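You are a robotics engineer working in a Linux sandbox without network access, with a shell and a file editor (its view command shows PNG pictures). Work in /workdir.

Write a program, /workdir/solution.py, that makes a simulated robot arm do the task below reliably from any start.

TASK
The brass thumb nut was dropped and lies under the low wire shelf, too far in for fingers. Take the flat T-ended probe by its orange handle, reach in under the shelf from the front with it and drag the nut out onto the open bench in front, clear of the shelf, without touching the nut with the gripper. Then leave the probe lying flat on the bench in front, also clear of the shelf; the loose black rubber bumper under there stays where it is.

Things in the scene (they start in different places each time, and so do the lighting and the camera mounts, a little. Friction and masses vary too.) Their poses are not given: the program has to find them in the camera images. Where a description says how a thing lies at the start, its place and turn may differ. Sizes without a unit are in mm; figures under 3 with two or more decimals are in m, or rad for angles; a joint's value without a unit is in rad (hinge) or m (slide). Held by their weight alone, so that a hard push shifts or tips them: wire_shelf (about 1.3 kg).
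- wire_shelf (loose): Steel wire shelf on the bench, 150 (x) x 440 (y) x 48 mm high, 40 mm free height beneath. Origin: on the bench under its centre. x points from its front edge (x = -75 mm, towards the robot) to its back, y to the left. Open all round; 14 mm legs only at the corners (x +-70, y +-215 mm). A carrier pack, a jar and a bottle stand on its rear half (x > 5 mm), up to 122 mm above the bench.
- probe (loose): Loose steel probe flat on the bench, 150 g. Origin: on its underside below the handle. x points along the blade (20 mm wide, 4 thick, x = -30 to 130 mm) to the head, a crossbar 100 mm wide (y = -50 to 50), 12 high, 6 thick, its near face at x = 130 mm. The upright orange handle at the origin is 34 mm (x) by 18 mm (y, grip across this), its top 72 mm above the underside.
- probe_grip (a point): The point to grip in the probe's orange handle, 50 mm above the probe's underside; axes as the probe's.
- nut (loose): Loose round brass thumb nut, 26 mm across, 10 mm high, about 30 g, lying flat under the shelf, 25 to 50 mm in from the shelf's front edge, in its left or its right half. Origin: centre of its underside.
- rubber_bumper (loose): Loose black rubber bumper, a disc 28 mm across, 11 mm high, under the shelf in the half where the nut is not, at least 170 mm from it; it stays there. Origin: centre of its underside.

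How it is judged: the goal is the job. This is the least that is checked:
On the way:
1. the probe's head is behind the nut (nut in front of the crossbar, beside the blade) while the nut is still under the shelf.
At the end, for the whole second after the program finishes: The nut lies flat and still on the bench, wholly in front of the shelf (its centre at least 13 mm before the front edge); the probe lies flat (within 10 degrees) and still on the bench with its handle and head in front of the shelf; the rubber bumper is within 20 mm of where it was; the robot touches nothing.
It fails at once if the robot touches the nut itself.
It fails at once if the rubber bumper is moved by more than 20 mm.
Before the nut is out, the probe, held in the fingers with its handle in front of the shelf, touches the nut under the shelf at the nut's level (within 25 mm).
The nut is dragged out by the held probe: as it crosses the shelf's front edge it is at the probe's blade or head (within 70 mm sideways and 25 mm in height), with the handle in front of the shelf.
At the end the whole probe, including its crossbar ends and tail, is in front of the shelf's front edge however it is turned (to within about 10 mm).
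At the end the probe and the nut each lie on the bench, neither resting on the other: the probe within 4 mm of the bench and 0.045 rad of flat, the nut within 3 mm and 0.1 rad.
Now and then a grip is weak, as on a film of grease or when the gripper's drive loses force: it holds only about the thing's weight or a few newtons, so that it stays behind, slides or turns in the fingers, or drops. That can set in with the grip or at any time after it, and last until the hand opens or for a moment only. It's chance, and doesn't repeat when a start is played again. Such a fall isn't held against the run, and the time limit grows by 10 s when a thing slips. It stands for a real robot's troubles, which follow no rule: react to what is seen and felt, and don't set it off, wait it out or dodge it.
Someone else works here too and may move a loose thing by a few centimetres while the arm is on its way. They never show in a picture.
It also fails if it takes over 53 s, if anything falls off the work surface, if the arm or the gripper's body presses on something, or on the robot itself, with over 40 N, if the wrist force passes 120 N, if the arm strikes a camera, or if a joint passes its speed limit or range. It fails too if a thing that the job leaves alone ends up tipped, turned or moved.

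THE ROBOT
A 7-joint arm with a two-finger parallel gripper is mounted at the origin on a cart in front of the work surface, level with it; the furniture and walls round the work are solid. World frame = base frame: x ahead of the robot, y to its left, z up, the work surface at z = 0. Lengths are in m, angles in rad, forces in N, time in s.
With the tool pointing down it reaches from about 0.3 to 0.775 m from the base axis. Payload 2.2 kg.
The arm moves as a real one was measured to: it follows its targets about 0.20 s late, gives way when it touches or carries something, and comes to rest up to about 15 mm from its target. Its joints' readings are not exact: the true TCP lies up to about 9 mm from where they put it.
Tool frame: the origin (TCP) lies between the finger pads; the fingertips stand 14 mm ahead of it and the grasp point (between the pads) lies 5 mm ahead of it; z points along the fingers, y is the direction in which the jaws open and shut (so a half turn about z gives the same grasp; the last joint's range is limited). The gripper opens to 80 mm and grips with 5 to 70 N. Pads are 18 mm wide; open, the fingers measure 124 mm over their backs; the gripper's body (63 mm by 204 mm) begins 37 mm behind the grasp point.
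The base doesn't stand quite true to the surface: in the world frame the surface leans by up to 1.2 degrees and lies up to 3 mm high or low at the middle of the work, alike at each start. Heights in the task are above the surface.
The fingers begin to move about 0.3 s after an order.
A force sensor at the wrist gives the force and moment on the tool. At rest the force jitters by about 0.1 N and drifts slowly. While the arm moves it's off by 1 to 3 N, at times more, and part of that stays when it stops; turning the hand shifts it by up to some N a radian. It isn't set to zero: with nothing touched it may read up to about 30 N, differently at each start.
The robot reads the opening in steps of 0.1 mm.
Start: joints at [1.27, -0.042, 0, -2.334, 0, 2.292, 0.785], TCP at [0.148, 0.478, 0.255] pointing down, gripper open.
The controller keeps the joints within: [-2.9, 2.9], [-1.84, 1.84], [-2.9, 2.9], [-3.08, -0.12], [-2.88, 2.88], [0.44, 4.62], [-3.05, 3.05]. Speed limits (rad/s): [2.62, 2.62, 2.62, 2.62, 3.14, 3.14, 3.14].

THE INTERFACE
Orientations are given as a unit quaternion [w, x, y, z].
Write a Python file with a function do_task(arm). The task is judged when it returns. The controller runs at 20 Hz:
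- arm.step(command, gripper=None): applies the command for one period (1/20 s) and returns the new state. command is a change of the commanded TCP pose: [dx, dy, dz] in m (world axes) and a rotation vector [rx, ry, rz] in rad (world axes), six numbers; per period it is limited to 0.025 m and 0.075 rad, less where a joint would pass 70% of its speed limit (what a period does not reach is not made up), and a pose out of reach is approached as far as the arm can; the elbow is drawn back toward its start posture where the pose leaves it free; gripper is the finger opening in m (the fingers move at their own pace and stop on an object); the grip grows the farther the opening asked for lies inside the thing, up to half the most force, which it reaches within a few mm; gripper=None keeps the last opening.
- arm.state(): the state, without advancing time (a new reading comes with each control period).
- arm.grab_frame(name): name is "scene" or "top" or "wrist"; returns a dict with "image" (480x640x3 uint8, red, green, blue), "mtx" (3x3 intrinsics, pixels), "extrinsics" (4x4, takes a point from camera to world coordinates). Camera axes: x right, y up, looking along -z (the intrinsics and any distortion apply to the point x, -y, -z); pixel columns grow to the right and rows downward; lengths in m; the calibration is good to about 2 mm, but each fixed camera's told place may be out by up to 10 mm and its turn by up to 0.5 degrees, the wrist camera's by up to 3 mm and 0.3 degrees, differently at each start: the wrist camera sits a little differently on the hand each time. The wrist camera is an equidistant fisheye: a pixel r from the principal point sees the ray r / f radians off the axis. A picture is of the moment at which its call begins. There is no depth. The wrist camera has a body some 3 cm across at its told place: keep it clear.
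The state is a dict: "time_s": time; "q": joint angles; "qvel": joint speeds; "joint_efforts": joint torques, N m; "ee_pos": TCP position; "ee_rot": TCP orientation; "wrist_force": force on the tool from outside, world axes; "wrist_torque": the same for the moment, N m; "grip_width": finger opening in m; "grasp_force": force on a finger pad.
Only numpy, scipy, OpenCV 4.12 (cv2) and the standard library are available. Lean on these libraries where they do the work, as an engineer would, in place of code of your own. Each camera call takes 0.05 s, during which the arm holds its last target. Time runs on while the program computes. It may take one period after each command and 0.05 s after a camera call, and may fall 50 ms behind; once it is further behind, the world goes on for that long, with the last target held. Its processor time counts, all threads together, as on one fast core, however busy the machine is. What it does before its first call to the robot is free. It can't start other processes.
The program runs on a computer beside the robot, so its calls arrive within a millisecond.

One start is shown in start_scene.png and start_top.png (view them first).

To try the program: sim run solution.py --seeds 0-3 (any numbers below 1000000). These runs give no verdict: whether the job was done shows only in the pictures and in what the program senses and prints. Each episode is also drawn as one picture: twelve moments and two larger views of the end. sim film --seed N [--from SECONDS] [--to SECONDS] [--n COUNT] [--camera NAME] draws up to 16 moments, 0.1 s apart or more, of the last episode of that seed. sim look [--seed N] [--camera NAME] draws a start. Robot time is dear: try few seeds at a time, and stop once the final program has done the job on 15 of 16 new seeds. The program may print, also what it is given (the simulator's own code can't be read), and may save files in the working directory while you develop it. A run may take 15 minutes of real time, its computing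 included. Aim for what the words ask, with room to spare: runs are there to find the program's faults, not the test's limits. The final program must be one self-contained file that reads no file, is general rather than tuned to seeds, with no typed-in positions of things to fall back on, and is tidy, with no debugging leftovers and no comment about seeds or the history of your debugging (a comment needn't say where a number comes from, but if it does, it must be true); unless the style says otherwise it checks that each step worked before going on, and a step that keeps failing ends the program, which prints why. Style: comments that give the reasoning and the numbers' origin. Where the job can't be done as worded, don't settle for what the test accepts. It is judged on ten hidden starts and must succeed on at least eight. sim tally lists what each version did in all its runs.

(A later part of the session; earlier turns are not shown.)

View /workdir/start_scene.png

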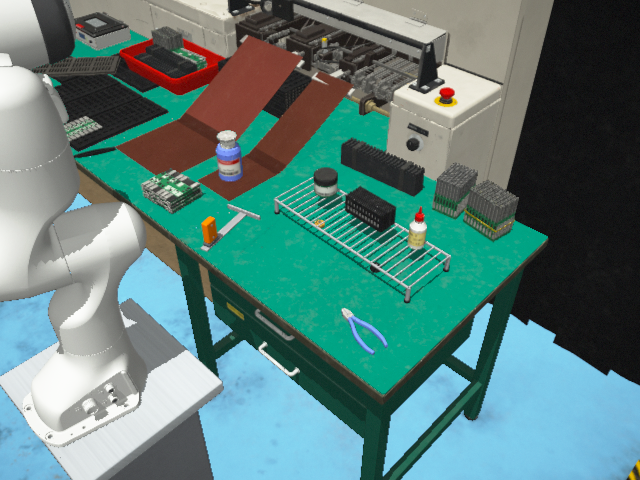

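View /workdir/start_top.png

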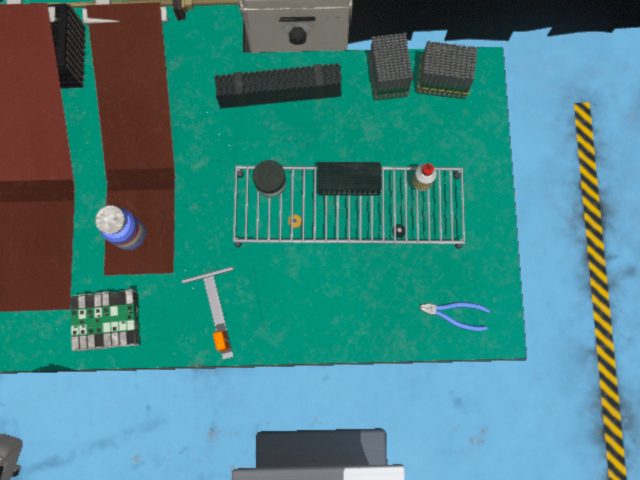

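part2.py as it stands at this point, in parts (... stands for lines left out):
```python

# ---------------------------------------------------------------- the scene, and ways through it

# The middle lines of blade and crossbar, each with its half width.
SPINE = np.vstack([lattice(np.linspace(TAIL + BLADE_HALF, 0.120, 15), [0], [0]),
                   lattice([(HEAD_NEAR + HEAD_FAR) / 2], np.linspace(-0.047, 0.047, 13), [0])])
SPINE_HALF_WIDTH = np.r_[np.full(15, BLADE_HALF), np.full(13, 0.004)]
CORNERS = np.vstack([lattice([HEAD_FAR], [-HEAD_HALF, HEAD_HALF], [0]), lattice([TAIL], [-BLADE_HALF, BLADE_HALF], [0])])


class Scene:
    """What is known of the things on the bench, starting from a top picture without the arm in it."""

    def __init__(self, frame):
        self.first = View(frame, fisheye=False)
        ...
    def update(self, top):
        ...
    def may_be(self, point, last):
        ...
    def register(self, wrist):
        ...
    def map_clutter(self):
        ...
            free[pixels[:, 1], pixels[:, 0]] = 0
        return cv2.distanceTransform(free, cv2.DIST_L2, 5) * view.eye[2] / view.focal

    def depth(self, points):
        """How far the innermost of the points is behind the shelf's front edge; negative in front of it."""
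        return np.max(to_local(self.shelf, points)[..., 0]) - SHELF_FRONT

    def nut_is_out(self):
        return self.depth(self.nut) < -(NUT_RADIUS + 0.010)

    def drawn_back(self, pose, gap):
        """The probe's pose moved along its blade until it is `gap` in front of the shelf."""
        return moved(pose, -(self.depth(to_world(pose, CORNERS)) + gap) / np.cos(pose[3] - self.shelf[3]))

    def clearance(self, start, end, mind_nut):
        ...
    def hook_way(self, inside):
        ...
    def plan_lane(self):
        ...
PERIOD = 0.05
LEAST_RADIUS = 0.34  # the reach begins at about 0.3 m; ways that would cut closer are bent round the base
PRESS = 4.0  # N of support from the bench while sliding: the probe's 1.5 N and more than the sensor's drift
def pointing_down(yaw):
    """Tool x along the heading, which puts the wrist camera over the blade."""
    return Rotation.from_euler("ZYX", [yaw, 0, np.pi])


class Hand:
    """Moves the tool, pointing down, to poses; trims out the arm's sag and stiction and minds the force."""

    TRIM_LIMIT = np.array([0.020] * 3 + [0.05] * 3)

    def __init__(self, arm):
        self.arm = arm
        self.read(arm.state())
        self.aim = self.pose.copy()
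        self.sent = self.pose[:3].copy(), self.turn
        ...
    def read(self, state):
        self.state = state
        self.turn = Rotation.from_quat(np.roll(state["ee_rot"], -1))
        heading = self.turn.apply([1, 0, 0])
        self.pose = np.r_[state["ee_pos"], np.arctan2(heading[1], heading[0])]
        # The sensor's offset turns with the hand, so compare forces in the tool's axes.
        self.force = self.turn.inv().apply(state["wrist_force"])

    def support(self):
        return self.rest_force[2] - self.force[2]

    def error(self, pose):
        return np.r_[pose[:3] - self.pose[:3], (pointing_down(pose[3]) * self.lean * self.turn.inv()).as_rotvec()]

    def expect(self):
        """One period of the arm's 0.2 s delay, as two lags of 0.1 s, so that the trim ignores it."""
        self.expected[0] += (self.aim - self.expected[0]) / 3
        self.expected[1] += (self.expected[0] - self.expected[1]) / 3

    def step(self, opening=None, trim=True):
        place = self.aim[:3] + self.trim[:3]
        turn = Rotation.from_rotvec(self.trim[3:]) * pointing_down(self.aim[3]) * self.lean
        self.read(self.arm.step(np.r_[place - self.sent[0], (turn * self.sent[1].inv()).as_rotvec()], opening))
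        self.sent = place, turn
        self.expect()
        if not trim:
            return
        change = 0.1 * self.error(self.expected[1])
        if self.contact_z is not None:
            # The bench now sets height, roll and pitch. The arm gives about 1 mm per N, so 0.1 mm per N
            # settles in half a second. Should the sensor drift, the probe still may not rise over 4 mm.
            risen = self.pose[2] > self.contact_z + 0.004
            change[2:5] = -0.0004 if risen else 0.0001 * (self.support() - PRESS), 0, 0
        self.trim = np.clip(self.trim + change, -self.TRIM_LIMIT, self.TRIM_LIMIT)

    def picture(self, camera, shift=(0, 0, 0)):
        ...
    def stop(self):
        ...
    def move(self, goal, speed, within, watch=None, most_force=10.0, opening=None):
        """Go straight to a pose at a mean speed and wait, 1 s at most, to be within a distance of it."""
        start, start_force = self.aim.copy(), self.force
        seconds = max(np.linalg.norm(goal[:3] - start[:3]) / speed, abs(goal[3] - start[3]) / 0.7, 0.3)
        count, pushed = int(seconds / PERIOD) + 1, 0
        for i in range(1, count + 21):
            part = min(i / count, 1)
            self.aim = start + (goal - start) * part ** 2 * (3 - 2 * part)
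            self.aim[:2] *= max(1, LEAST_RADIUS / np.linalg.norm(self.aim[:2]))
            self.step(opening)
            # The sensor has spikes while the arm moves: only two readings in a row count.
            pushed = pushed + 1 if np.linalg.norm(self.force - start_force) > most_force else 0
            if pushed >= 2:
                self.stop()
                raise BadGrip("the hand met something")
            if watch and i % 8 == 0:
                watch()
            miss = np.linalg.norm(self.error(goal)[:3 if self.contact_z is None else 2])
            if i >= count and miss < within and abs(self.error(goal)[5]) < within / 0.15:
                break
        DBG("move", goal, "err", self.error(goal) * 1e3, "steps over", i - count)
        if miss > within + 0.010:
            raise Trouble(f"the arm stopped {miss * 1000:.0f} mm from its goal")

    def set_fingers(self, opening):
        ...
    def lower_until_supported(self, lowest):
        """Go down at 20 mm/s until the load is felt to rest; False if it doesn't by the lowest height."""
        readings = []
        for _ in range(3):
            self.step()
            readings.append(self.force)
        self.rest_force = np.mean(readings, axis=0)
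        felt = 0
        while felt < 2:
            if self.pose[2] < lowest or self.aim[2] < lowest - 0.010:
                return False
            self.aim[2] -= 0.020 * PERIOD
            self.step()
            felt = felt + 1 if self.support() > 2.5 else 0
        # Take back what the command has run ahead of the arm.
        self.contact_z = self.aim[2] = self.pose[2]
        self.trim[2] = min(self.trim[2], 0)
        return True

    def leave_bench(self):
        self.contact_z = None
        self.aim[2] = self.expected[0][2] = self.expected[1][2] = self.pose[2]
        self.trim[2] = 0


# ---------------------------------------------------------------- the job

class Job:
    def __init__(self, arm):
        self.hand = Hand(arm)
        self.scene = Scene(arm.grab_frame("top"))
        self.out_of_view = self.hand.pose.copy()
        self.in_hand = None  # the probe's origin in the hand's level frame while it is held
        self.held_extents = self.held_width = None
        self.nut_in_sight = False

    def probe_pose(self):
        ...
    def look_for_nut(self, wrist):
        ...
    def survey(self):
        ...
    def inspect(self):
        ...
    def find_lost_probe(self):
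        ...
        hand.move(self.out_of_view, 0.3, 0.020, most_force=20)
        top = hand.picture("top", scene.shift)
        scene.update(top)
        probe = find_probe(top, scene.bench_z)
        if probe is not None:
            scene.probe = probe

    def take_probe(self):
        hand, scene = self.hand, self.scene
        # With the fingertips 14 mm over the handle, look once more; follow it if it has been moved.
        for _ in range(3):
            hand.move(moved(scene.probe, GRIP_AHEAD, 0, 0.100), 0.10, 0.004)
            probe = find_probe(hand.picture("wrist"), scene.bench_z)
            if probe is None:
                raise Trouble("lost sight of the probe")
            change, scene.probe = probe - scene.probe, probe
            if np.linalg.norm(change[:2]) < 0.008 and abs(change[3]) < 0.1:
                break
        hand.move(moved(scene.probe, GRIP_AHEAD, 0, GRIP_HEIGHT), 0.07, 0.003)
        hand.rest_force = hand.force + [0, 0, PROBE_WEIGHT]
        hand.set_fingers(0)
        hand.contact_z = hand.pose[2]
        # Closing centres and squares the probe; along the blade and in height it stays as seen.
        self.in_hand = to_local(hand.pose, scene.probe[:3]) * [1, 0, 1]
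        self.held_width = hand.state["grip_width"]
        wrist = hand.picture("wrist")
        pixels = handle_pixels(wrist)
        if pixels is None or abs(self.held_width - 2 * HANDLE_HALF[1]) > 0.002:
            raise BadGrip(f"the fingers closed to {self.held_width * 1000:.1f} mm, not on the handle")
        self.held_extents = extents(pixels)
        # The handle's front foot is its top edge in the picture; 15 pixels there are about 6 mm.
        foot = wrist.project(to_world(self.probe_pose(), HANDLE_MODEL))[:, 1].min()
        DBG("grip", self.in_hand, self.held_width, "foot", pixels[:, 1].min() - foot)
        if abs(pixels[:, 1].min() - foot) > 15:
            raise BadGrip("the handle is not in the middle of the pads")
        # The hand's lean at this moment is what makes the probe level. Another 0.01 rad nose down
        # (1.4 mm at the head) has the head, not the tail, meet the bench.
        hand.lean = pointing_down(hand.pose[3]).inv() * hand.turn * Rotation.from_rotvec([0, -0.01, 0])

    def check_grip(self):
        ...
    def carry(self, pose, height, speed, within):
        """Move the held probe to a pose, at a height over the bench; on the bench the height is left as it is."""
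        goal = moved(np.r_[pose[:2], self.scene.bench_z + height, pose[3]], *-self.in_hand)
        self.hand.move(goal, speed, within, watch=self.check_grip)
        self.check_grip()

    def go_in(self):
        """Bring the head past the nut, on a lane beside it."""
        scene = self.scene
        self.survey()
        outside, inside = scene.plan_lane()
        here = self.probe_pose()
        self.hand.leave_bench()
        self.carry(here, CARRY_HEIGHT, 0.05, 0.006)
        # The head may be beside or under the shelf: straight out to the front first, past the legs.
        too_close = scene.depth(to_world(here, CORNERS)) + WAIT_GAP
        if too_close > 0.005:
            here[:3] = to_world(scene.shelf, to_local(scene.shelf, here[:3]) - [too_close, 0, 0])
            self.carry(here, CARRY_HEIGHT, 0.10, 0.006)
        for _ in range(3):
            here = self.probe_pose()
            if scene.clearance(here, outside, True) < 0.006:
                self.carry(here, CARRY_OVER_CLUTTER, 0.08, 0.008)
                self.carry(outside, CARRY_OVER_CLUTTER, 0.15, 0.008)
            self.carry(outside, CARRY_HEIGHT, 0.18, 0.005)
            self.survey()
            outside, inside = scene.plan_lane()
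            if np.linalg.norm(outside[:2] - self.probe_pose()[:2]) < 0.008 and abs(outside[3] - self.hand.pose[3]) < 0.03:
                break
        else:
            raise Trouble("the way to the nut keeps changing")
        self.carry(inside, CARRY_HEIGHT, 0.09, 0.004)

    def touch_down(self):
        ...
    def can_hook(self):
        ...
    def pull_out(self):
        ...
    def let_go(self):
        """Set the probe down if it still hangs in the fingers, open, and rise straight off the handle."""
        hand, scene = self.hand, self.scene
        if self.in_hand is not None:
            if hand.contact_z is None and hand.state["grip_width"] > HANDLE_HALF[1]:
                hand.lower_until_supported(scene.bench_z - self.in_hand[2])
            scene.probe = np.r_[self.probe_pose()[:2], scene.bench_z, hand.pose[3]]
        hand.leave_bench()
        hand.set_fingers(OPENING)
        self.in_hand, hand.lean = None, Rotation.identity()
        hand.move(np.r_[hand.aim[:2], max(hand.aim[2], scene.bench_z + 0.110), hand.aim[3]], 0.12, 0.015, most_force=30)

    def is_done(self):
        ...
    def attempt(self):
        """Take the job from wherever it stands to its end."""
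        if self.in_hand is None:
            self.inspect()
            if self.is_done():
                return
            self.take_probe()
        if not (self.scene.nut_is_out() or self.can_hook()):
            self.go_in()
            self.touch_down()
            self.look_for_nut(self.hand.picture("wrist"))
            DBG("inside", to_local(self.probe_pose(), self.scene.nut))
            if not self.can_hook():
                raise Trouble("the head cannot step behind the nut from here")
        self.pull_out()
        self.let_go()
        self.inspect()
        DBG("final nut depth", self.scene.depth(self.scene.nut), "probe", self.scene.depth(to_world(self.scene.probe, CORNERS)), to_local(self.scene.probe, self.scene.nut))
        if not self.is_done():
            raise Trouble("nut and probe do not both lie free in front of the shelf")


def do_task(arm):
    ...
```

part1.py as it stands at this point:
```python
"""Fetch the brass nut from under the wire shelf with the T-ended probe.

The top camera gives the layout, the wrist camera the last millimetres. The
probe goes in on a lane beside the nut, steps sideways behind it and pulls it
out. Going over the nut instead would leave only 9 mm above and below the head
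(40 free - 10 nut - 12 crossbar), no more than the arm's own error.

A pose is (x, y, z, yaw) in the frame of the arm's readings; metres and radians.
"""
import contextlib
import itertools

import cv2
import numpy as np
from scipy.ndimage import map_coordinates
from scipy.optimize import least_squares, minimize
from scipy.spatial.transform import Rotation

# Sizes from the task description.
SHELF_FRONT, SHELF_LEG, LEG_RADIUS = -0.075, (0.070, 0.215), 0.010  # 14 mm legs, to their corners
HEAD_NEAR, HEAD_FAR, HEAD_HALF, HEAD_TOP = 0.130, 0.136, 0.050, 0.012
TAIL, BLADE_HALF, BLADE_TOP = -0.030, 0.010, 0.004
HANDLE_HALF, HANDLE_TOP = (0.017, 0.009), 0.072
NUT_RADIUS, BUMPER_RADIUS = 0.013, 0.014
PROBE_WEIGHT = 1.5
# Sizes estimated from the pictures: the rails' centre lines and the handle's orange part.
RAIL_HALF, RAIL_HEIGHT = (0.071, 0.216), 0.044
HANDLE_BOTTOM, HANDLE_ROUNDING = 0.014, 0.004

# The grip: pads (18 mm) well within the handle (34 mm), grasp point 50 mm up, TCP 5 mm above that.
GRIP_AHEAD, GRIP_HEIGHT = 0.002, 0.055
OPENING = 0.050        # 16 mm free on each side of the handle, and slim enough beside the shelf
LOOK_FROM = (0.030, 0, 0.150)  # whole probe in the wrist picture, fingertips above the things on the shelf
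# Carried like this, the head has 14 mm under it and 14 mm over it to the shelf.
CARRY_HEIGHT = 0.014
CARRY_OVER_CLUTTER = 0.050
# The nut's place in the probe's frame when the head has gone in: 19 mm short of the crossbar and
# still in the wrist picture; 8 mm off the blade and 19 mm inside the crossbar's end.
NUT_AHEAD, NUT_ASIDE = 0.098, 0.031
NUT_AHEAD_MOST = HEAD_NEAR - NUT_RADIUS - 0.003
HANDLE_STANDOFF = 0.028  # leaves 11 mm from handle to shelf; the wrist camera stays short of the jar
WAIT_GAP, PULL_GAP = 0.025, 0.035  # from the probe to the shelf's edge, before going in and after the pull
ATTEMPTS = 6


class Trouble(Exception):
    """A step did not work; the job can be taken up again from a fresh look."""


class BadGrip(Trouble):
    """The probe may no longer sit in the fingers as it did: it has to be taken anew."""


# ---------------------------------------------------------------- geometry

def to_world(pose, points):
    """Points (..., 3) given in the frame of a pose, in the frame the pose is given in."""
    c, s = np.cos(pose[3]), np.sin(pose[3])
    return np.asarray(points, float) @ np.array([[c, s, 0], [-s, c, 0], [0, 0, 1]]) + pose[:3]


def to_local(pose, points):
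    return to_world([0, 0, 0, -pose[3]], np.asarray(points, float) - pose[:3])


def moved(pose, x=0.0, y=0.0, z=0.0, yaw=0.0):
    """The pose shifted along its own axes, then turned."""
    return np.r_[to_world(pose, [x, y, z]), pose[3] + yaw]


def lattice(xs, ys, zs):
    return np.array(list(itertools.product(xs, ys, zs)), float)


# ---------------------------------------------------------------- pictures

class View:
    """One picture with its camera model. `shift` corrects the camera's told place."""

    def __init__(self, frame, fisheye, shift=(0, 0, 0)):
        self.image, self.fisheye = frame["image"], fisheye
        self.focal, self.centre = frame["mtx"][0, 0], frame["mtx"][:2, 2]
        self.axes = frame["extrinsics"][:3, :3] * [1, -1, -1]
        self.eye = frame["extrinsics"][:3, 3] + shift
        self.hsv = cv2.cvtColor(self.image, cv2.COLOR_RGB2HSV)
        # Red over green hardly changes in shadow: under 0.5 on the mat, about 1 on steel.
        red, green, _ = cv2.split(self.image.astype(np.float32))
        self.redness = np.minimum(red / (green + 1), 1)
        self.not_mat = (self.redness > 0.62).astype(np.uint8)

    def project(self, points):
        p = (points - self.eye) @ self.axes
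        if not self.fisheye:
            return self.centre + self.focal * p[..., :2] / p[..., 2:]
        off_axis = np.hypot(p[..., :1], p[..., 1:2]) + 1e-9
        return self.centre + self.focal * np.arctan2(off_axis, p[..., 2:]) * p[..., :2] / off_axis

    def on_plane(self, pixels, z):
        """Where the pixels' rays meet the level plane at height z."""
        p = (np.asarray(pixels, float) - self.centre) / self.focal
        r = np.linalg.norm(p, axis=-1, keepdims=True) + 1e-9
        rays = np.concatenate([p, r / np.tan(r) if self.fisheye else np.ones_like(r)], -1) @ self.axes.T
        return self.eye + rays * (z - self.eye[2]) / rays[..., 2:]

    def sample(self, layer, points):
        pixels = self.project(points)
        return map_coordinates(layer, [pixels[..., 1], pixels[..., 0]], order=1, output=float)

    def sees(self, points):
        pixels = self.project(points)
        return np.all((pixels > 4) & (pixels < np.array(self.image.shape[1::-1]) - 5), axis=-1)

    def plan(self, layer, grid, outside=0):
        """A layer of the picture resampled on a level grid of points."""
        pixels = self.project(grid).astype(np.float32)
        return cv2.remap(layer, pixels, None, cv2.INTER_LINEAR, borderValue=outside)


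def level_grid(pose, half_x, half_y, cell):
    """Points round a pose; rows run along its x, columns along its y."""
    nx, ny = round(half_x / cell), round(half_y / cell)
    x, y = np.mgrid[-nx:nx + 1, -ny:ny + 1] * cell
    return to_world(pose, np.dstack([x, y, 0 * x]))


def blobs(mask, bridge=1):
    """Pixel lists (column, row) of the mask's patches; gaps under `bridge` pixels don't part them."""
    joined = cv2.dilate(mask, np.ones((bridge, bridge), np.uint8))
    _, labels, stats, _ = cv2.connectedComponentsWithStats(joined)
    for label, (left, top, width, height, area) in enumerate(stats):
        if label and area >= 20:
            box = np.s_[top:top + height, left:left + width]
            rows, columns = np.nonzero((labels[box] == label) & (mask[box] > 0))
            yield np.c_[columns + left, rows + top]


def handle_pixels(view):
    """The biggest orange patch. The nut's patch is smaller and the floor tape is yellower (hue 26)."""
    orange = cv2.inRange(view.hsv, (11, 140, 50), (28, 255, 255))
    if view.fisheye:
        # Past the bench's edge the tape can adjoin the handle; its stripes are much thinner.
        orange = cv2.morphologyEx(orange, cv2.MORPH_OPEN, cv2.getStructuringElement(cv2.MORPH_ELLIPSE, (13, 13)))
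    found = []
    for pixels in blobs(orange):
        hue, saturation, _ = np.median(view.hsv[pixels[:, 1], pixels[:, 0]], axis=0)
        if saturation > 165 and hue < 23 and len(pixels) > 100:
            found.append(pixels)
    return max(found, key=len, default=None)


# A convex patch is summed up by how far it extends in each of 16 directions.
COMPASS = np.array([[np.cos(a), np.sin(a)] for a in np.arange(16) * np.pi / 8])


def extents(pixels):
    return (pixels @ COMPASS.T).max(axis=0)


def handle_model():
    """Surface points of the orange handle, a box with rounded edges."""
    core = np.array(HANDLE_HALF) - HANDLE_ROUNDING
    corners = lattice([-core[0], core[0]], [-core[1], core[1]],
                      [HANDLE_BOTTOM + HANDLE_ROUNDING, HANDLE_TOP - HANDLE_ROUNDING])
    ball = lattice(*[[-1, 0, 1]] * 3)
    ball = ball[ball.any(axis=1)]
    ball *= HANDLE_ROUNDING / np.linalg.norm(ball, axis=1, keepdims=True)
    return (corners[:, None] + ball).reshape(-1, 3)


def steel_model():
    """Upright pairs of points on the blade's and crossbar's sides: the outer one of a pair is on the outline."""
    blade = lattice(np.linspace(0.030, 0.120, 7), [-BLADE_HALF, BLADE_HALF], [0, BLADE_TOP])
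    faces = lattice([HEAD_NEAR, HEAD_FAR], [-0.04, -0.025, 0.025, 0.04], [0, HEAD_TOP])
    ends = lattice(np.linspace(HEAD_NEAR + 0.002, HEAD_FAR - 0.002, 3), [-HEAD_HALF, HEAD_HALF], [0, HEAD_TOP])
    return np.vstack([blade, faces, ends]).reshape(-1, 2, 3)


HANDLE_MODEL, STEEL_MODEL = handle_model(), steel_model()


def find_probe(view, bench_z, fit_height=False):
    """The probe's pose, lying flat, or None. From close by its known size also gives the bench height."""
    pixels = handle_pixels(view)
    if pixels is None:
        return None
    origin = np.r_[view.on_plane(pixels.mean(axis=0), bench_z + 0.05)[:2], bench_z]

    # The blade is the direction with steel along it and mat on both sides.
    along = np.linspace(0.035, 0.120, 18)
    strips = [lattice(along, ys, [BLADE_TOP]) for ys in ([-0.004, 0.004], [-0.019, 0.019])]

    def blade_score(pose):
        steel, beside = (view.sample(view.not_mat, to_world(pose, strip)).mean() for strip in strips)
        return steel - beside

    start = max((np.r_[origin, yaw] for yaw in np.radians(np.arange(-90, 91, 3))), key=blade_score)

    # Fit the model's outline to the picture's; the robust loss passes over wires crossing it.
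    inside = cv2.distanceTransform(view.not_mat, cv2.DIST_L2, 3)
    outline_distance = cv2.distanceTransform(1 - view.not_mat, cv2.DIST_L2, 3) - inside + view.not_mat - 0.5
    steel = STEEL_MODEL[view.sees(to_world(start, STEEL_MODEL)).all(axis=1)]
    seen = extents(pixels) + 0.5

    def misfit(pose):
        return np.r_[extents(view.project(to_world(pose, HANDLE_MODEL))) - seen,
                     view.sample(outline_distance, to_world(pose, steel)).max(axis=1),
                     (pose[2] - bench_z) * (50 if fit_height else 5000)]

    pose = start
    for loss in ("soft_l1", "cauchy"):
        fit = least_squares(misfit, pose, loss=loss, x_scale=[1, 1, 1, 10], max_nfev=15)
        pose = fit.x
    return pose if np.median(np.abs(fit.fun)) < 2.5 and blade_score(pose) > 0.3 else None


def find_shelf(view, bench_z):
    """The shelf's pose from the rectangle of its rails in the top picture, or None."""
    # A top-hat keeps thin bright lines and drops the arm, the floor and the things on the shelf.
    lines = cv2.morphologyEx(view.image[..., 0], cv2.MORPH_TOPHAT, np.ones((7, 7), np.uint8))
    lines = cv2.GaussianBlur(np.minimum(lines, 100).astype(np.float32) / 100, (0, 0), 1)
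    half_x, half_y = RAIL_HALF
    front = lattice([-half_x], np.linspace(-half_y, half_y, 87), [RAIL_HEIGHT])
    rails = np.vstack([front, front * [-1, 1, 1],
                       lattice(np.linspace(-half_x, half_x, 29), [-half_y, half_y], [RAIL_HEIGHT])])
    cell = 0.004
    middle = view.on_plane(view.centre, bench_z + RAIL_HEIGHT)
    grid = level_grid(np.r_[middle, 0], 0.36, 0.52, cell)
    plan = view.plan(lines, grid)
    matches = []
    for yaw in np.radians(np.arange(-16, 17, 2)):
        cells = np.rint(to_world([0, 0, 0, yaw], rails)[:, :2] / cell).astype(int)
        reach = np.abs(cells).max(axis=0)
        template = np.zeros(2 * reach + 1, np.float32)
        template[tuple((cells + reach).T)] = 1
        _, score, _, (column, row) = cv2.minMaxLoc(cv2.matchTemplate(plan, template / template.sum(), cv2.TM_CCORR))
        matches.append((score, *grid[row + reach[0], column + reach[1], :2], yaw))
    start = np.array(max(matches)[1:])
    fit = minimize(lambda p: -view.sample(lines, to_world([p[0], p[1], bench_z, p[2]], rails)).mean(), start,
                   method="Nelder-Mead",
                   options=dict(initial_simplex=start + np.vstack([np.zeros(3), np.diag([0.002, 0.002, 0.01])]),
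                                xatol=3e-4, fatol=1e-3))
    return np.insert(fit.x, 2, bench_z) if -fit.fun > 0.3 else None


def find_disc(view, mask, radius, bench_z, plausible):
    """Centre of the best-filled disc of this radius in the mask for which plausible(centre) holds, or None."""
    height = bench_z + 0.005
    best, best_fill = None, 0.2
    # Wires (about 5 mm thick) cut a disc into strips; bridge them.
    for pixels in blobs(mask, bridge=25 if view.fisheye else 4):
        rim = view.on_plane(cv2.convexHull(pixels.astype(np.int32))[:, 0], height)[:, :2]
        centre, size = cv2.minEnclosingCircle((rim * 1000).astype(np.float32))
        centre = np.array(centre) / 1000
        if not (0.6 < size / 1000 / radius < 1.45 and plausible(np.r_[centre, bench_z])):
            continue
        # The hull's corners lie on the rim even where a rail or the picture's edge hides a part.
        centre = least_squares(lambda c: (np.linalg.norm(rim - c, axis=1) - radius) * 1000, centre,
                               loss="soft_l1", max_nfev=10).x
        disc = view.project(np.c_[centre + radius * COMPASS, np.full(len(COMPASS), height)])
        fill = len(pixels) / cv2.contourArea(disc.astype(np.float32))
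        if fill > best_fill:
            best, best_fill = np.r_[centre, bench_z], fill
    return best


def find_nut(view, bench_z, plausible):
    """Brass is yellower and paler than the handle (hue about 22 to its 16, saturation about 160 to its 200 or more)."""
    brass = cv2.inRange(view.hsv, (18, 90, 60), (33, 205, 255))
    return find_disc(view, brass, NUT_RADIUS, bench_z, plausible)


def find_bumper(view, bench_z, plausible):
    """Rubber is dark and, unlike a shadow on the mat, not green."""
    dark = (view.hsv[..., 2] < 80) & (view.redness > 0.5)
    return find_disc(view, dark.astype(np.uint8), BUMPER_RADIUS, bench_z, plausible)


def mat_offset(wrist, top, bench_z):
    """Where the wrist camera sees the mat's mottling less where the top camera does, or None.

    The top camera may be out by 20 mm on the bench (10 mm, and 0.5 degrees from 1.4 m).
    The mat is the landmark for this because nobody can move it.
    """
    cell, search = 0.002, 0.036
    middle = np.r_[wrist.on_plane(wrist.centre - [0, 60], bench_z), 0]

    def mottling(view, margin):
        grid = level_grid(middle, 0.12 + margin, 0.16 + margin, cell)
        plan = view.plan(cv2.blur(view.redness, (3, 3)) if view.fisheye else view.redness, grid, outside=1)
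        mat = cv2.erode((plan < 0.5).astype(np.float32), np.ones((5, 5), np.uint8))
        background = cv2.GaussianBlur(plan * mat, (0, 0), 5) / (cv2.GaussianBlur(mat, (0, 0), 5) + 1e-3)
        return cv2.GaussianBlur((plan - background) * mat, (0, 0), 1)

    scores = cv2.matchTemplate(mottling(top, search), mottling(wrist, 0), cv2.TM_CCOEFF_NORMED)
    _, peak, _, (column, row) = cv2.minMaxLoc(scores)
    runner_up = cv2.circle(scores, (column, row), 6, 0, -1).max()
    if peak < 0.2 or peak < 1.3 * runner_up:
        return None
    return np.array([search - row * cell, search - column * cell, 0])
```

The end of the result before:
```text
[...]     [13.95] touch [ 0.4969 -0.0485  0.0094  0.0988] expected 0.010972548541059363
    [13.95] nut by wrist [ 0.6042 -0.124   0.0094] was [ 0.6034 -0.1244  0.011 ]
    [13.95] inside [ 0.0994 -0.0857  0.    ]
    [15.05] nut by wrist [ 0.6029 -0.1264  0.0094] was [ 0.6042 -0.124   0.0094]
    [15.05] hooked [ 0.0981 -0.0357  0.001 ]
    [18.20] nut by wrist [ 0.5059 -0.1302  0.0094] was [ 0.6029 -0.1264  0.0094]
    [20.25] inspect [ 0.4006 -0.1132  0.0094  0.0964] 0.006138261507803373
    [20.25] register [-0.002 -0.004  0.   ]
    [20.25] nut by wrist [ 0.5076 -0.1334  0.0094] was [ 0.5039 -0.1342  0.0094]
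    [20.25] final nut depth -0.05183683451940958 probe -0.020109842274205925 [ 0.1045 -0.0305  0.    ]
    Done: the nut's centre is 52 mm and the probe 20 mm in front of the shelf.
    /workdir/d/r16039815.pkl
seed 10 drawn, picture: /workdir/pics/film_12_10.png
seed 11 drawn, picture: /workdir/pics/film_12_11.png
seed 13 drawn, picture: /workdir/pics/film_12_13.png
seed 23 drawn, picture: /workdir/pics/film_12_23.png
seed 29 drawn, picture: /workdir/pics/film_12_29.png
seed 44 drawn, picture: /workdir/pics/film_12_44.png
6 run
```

```bash
cd /workdir; cat > inj.py <<'E'

# test only: loosen the fingers at a given time until the program opens the hand
_step=Rec.step
def step(s,c,g=None):
    if not hasattr(s,'todo'): s.todo=list(TIMES); s.loose=False
    if g is not None and g>0.03: s.loose=False
    if s.todo and s.t>=s.todo[0] and s.L[-1][0]['grasp_force']>20: s.todo.pop(0); s.loose=True; print('LOOSEN',s.t)
    return _step(s,c,LOOSE if s.loose else g)
Rec.step=step
E
mk(){ (cat dev.py; echo "TIMES=$2; LOOSE=$3"; cat inj.py) > $1; }
mk i1.py "[7.6]" 0.0186; mk i2.py "[9.0,18.0]" 0.0184; mk i3.py "[14.9]" 0.0186
sim run i1.py --seeds 13; sim run i2.py --seeds 11; sim run i3.py --seeds 10
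```

View /workdir/pics/film_12_44.png

```text
seed 13: ran (27.34 s, 0.09 s of it while the program computed)
  peaks (forces smoothed over 0.04 s; joint_speed as a share of its limit): {'wrist_N': 6.04, 'joint_speed': 0.19}; upsets: ['probe was moved 32 mm at 1.2 s']
  printed:
    [2.00] inspect [0.4642 0.1791 0.0053 0.0166] 0.039608323144767414
    [2.70] inspect [0.4633 0.1781 0.0045 0.0236] 0.0013399050226223818
    [2.70] register [ 0.002 -0.01   0.   ]
    [2.70] nut by wrist None was [ 0.6719 -0.2184  0.    ]
    [5.85] grip [-0.0048 -0.     -0.0515] 0.017854 foot 0.9507303670541773
    [5.85] register [-0.004  0.004  0.   ]
    [5.85] lane 0.021054227476528495 [ 0.4619 -0.119   0.0045 -0.0473] [ 0.5729 -0.1242  0.0045 -0.0473] [-0.0269 -0.0958  0.    ] [ 0.6981 -0.1194  0.0045 -0.0473]
    LOOSEN 7.6
    [8.30] slip 22.1 0.018645 1 1.0
    8.3 s: the probe slipped in the fingers.
    [11.55] inspect [ 0.4632 -0.0172  0.0078 -0.0315] 0.007295326381546809
    [11.55] register [ 0.002 -0.006  0.   ]
    [11.55] nut by wrist None was [ 0.6687 -0.2198  0.0045]
    [14.60] grip [-0.0038  0.     -0.0542] 0.017854 foot -0.29087763258371524
    [14.60] register [-0.     0.002  0.   ]
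    [14.60] lane 0.021055559067553565 [ 0.463  -0.1225  0.0078 -0.0472] [ 0.574  -0.1278  0.0078 -0.0472] [-0.0268 -0.0952  0.    ] [ 0.6992 -0.1235  0.0078 -0.0472]
    [16.90] register [-0.002 -0.002  0.   ]
    [16.90] lane 0.021055609376176242 [ 0.461  -0.1245  0.0078 -0.0474] [ 0.5721 -0.1298  0.0078 -0.0474] [-0.0268 -0.0952  0.    ] [ 0.6972 -0.1255  0.0078 -0.0474]
    [19.60] touch [ 0.5715 -0.1296  0.0121 -0.0492] expected 0.007819320996291002
    [19.60] nut by wrist [ 0.6668 -0.2176  0.0121] was [ 0.6659 -0.2193  0.0078]
    [19.60] inside [ 0.0995 -0.0832  0.    ]
    [20.70] nut by wrist [ 0.665  -0.2172  0.0121] was [ 0.6668 -0.2176  0.0121]
    [20.70] hooked [ 0.0994 -0.0325  0.0008]
    [23.90] nut by wrist [ 0.5603 -0.2079  0.0121] was [ 0.665  -0.2172  0.0121]
    [25.90] inspect [ 0.4579 -0.1782  0.0093 -0.0446] 0.0058968151106454396
    [25.90] register [-0.    -0.002  0.   ]
    [25.90] nut by wrist [ 0.5614 -0.2119  0.0093] was [ 0.5603 -0.2099  0.0121]
    [25.90] final nut depth -0.056715087710048726 probe -0.025515732797864094 [ 0.1049 -0.029   0.    ]
    Done: the nut's centre is 57 mm and the probe 26 mm in front of the shelf.
    /workdir/d/r16134527.pkl
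seed 13 drawn, picture: /workdir/pics/film_13_13.png
1 run
seed 11: ran (31.35 s)
  peaks (forces smoothed over 0.04 s; joint_speed as a share of its limit): {'wrist_N': 6.83, 'joint_speed': 0.22}
  printed:
    [2.20] inspect [0.427  0.0863 0.0046 0.1165] 0.019549821287414917
    [2.20] register [ 0.02  -0.002  0.   ]
    [2.20] nut by wrist None was [0.6142 0.1412 0.    ]
    [5.80] grip [-0.0027  0.     -0.0559] 0.017854 foot -0.6933967058990902
    [5.80] register [-0.002  0.002  0.   ]
    [5.80] lane 0.021040958455570077 [ 0.4144  0.0752  0.0046 -0.0904] [ 0.506   0.0669  0.0046 -0.0904] [-0.0461  0.1218  0.    ] [ 0.6462  0.0172  0.0046 -0.0904]
    [7.90] register [-0. -0.  0.]
    [7.90] lane 0.021041226476905626 [ 0.4144  0.0752  0.0046 -0.0903] [ 0.506   0.0669  0.0046 -0.0903] [-0.0461  0.1219  0.    ] [ 0.6461  0.0172  0.0046 -0.0903]
    LOOSEN 9.0
    11.1 s: the probe did not meet the bench.
    [13.20] inspect [ 0.5066  0.0635  0.0064 -0.0945] 0.003324964913412702
    [13.20] register [ 0.002 -0.004  0.   ]
    [13.20] nut by wrist [0.6114 0.1409 0.0064] was [0.6132 0.1387 0.0046]
    [16.35] grip [-0.0029 -0.     -0.0549] 0.017854 foot 0.6920862085881936
    [17.45] nut by wrist [0.6101 0.1447 0.0064] was [0.6114 0.1409 0.0064]
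    [17.45] hooked [0.0957 0.0377 0.0004]
    LOOSEN 18.05
    [18.40] slip 1.4 0.018193 1 4.1
    [18.85] slip 125.0 0.018418999999999998 0 2.2
    18.9 s: the probe slipped in the fingers.
    [20.90] inspect [ 0.4804  0.1206  0.0066 -0.0846] 0.05075755142878772
    [21.50] inspect [ 0.4812  0.1186  0.0036 -0.0905] 0.002128150276196715
    [21.50] register [-0.     0.002  0.   ]
    [21.50] nut by wrist [0.6008 0.1438 0.0036] was [0.6101 0.1467 0.0064]
    [25.15] grip [-0.0024 -0.     -0.0564] 0.017854 foot 0.4161650733390161
    [25.50] nut by wrist [0.597  0.1471 0.0036] was [0.6008 0.1438 0.0036]
    [25.50] hooked [ 0.1153  0.036  -0.0001]
    [27.95] nut by wrist [0.5258 0.1529 0.0036] was [0.597  0.1471 0.0036]
    [30.00] inspect [ 0.4222  0.1235  0.0049 -0.0856] 0.005657302031034032
    [30.00] register [-0.     0.002  0.   ]
    [30.00] nut by wrist [0.5279 0.1502 0.0049] was [0.5258 0.1549 0.0036]
    [30.00] final nut depth -0.05675313282017459 probe -0.023360775138091594 [0.103  0.0356 0.    ]
    Done: the nut's centre is 57 mm and the probe 23 mm in front of the shelf.
    /workdir/d/r16211776.pkl
seed 11 drawn, picture: /workdir/pics/film_14_11.png
1 run
seed 10: ran (18.75 s)
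  peaks (forces smoothed over 0.04 s; joint_speed as a share of its limit): {'wrist_N': 6.32, 'joint_speed': 0.2}
  printed:
    [2.30] inspect [ 0.3895  0.1946  0.0017 -0.1935] 0.007172129035361328
    [2.30] register [ 0.008 -0.     0.   ]
    [2.30] nut by wrist None was [ 0.6567 -0.2291  0.    ]
    [5.95] grip [-0.0027 -0.     -0.0558] 0.017854 foot 1.5029222655240915
    [5.95] register [-0.002 -0.     0.   ]
    [5.95] lane 0.021104860775809985 [ 0.461  -0.1081  0.0017 -0.1763] [ 0.5727 -0.128   0.0017 -0.1763] [-0.039  -0.0964  0.    ] [ 0.7002 -0.1355  0.0017 -0.0715]
    [9.15] register [-0.002 -0.006  0.   ]
    [9.15] lane 0.02110486077582181 [ 0.459  -0.1141  0.0017 -0.1763] [ 0.5707 -0.134   0.0017 -0.1763] [-0.039  -0.0964  0.    ] [ 0.6982 -0.1415  0.0017 -0.0715]
    [9.85] register [-0. -0.  0.]
    [9.85] lane 0.02110486077582181 [ 0.459  -0.1141  0.0017 -0.1763] [ 0.5707 -0.134   0.0017 -0.1763] [-0.039  -0.0964  0.    ] [ 0.6982 -0.1415  0.0017 -0.0715]
    [12.45] touch [ 0.5712 -0.1341  0.0092 -0.1744] expected 0.0016658241596480424
    [12.45] nut by wrist [ 0.655  -0.2344  0.0092] was [ 0.6523 -0.2349  0.0017]
    [12.45] inside [ 0.0999 -0.0842  0.    ]
    [13.55] nut by wrist [ 0.6536 -0.234   0.0092] was [ 0.655  -0.2344  0.0092]
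    [13.55] hooked [ 0.1012 -0.0315 -0.0006]
    LOOSEN 14.9
    [15.40] slip 22.0 0.018645 0 1.6
    15.4 s: the probe slipped in the fingers.
    [17.40] inspect [ 0.4586 -0.1648  0.0067 -0.187 ] 0.010611893927399734
    [17.40] register [ 0.002 -0.004  0.   ]
    [17.40] nut by wrist [ 0.568  -0.2175  0.0067] was [ 0.6556 -0.238   0.0092]
    Done: the nut's centre is 52 mm and the probe 24 mm in front of the shelf.
    /workdir/d/r16253616.pkl
seed 10 drawn, picture: /workdir/pics/film_15_10.png
1 run
```

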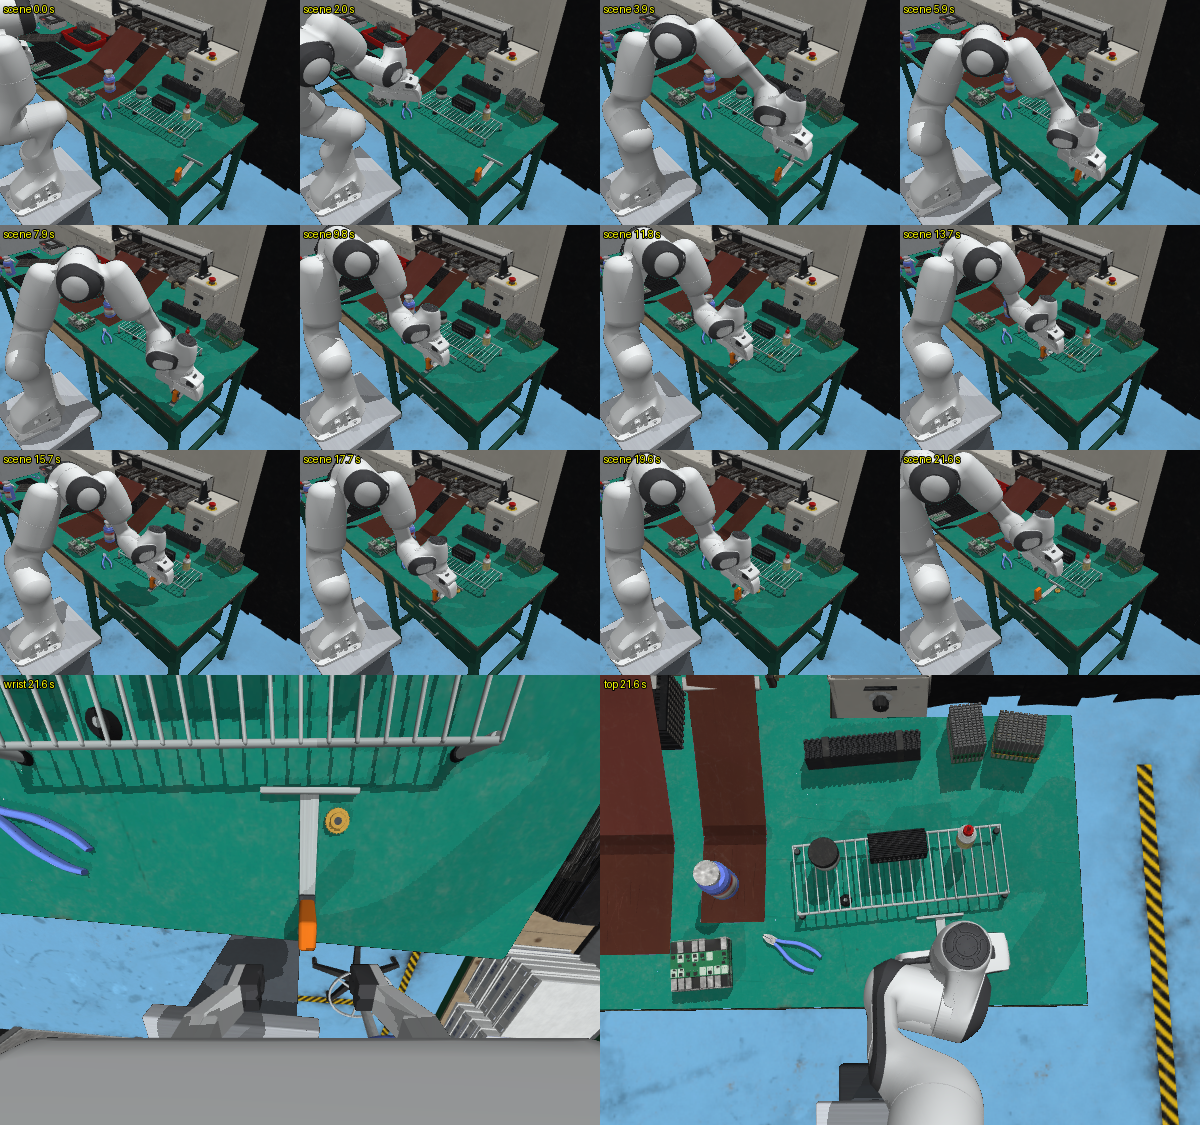

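```bash
cd /workdir; python3 - <<'E'
import re
def rep(s,a,b):
    assert s.count(a)==1,a
    return s.replace(a,b)
s=open('part1.py').read()+open('part2.py').read()
s=''.join(l for l in s.splitlines(True) if not l.strip().startswith('DBG('))
s=rep(s,'''            self.go_in()
            self.touch_down()
            self.look_for_nut(self.hand.picture("wrist"))
            if not self.can_hook():
                raise Trouble("the head cannot step behind the nut from here")
''','''            self.go_in()
        if self.hand.contact_z is None:
            # Coming down on the lane, not behind the nut, the blade cannot land on the nut.
            self.touch_down()
            self.look_for_nut(self.hand.picture("wrist"))
            if not (self.scene.nut_is_out() or self.can_hook()):
                raise Trouble("the head cannot step behind the nut from here")
''')
s=rep(s,"# Sizes estimated from the pictures: the rails' centre lines and the handle's orange part.","# Estimates that agree with the pictures: the rails' centre lines and the handle's orange part.")
s=rep(s,"Wires (about 5 mm thick) cut a disc into strips; bridge them.","The shelf's wires cut a disc into strips; bridge them.")
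s=rep(s,"so 0.1 mm per N\n            # settles in half a second. Should the sensor drift, the probe still may not rise over 4 mm.","so 0.1 mm per N and\n            # period settles in half a second. If the sensor drifts, the probe still may not rise over 4 mm.")
s=rep(s,"PROBE_WEIGHT = 1.5\n","PROBE_WEIGHT = 1.5  # N, from its 150 g\n")
s=rep(s,"CARRY_OVER_CLUTTER = 0.050\n","CARRY_OVER_CLUTTER = 0.050  # in front of the shelf only, and well over a pair of pliers\n")
s=rep(s,"NUT_AHEAD_MOST = HEAD_NEAR - NUT_RADIUS - 0.003\n","NUT_AHEAD_MOST = HEAD_NEAR - NUT_RADIUS - 0.003  # for a nut that lies unusually deep\n")
s=rep(s,"ATTEMPTS = 6\n","ATTEMPTS = 6  # a clean run takes about 20 s and taking the probe anew about 7 s, so more would not fit\n")
s=rep(s,'''"""Move the held probe to a pose, at a height over the bench; on the bench the height is left as it is."""''','''"""Move the held probe to a pose at a height over the bench, watching the grip all the way."""''')
s=rep(s,'''"""Brass is yellower and paler than the handle (hue about 22 to its 16, saturation about 160 to its 200 or more)."""''','''"""Brass (hue about 22, saturation about 160) is yellower and paler than the handle (16, 200 or more)."""''')
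s=rep(s,'''CORNERS = np.vstack([lattice([HEAD_FAR], [-HEAD_HALF, HEAD_HALF], [0]), lattice([TAIL]''','''CORNERS = np.vstack([lattice([HEAD_FAR], [-HEAD_HALF, HEAD_HALF], [0]),
                     lattice([TAIL]''')
s=rep(s,'''            if np.linalg.norm(outside[:2] - self.probe_pose()[:2]) < 0.008 and abs(outside[3] - self.hand.pose[3]) < 0.03:
''','''            off_lane = outside - self.probe_pose()
            if np.linalg.norm(off_lane[:2]) < 0.008 and abs(off_lane[3]) < 0.03:
''')
s=rep(s,'''        for _ in range(3):
            here = self.probe_pose()
''','''        # Seen again from the lane's mouth, the lane may have shifted; go in only once lined up with it.
        for _ in range(3):
            here = self.probe_pose()
''')
s=rep(s,'''        hand.move(np.r_[hand.aim[:2], max(hand.aim[2], scene.bench_z + 0.110), hand.aim[3]], 0.12, 0.015, most_force=30)
''','''        over_handle = max(hand.aim[2], scene.bench_z + 0.110)  # fingertips 24 mm above its top
        hand.move(np.r_[hand.aim[:2], over_handle, hand.aim[3]], 0.12, 0.015, most_force=30)
''')
s=rep(s,'''        hand.rest_force = hand.force + [0, 0, PROBE_WEIGHT]
''','''        # The probe is on the bench already; this is what the sensor would read with it hanging free.
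        hand.rest_force = hand.force + [0, 0, PROBE_WEIGHT]
''')
s=rep(s,'''    def support(self):
''','''    def support(self):
        """The upward force on the load, beyond that with the load hanging free."""
''')
s=rep(s,'''    def step(self, opening=None, trim=True):
''','''    def step(self, opening=None, trim=True):
        """Command the aim plus the trim, which takes up a tenth of the remaining error each period."""
''')
s=rep(s,'''    def nut_is_out(self):
''','''    def nut_is_out(self):
        """Wholly in front of the shelf, with 10 mm in hand for the measurement."""
''')
s=rep(s,'''    def take_probe(self):
''','''    def take_probe(self):
        """Grip the handle and note how it sits in the fingers."""
''')
s=rep(s,'''class Job:
''','''class Job:
    """The steps of the job. Each raises Trouble if its own check fails."""

''')
s=rep(s,'''    TRIM_LIMIT = np.array([0.020] * 3 + [0.05] * 3)
''','''    TRIM_LIMIT = np.array([0.020] * 3 + [0.05] * 3)  # the arm rests up to about 15 mm from its target
''')
s=rep(s,'''            # The sensor has spikes while the arm moves: only two readings in a row count.
''','''            # The default limit is over sensor error (3 N) plus sliding friction, and far under the 40 N allowed.
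            # The sensor has spikes while the arm moves: only two readings in a row count.
''')
open('solution.py','w').write(s)
E
awk 'length>120{print FILENAME": "FNR}' solution.py; grep -n DBG solution.py; python3 -m pyflakes solution.py 2>&1 | head; wc -l solution.py; sim run solution.py --seeds 1000-1007
```

```text
787 solution.py
seed 1000: ran (20.11 s, 0.06 s of it while the program computed)
  peaks (forces smoothed over 0.04 s; joint_speed as a share of its limit): {'wrist_N': 6.97, 'joint_speed': 0.24}; upsets: ['probe was moved 30 mm at 1.2 s']
  printed:
    Done: the nut's centre is 59 mm and the probe 28 mm in front of the shelf.
seed 1001: ran (18.91 s, 0.06 s of it while the program computed)
  peaks (forces smoothed over 0.04 s; joint_speed as a share of its limit): {'wrist_N': 6.87, 'joint_speed': 0.33}; upsets: ['probe was moved 31 mm at 2.7 s']
  printed:
    Done: the nut's centre is 56 mm and the probe 24 mm in front of the shelf.
seed 1002: ran (19.9 s)
  peaks (forces smoothed over 0.04 s; joint_speed as a share of its limit): {'wrist_N': 6.27, 'joint_speed': 0.34}
  printed:
    Done: the nut's centre is 56 mm and the probe 26 mm in front of the shelf.
seed 1003: ran (18.9 s, 0.05 s of it while the program computed)
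  peaks (forces smoothed over 0.04 s; joint_speed as a share of its limit): {'wrist_N': 7.26, 'joint_speed': 0.2}; upsets: ['probe was moved 34 mm at 1.2 s']
  printed:
    Done: the nut's centre is 61 mm and the probe 29 mm in front of the shelf.
seed 1004: ran (17.7 s)
  peaks (forces smoothed over 0.04 s; joint_speed as a share of its limit): {'wrist_N': 6.87, 'joint_speed': 0.2}; upsets: ['probe was moved 32 mm at 1.1 s']
  printed:
    Done: the nut's centre is 60 mm and the probe 28 mm in front of the shelf.
seed 1005: ran (20.91 s, 0.06 s of it while the program computed)
  peaks (forces smoothed over 0.04 s; joint_speed as a share of its limit): {'wrist_N': 6.8, 'joint_speed': 0.31}
  printed:
    Done: the nut's centre is 57 mm and the probe 24 mm in front of the shelf.
seed 1006: ran (25.8 s)
  peaks (forces smoothed over 0.04 s; joint_speed as a share of its limit): {'wrist_N': 7.2, 'joint_speed': 0.19}; upsets: ['probe was moved 27 mm at 1.3 s']
  printed:
    12.8 s: the probe slipped in the fingers.
    Done: the nut's centre is 72 mm and the probe 26 mm in front of the shelf.
seed 1007: ran (20.74 s, 0.09 s of it while the program computed)
  peaks (forces smoothed over 0.04 s; joint_speed as a share of its limit): {'wrist_N': 7.78, 'joint_speed': 0.31}; upsets: ['probe was moved 19 mm at 2.2 s']
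  printed:
    Done: the nut's centre is 57 mm and the probe 24 mm in front of the shelf.
seed 1000 drawn, picture: /workdir/pics/film_23_1000.png
seed 1001 drawn, picture: /workdir/pics/film_23_1001.png
seed 1002 drawn, picture: /workdir/pics/film_23_1002.png
seed 1003 drawn, picture: /workdir/pics/film_23_1003.png
seed 1004 drawn, picture: /workdir/pics/film_23_1004.png
seed 1005 drawn, picture: /workdir/pics/film_23_1005.png
seed 1006 drawn, picture: /workdir/pics/film_23_1006.png
seed 1007 drawn, picture: /workdir/pics/film_23_1007.png
8 run
```

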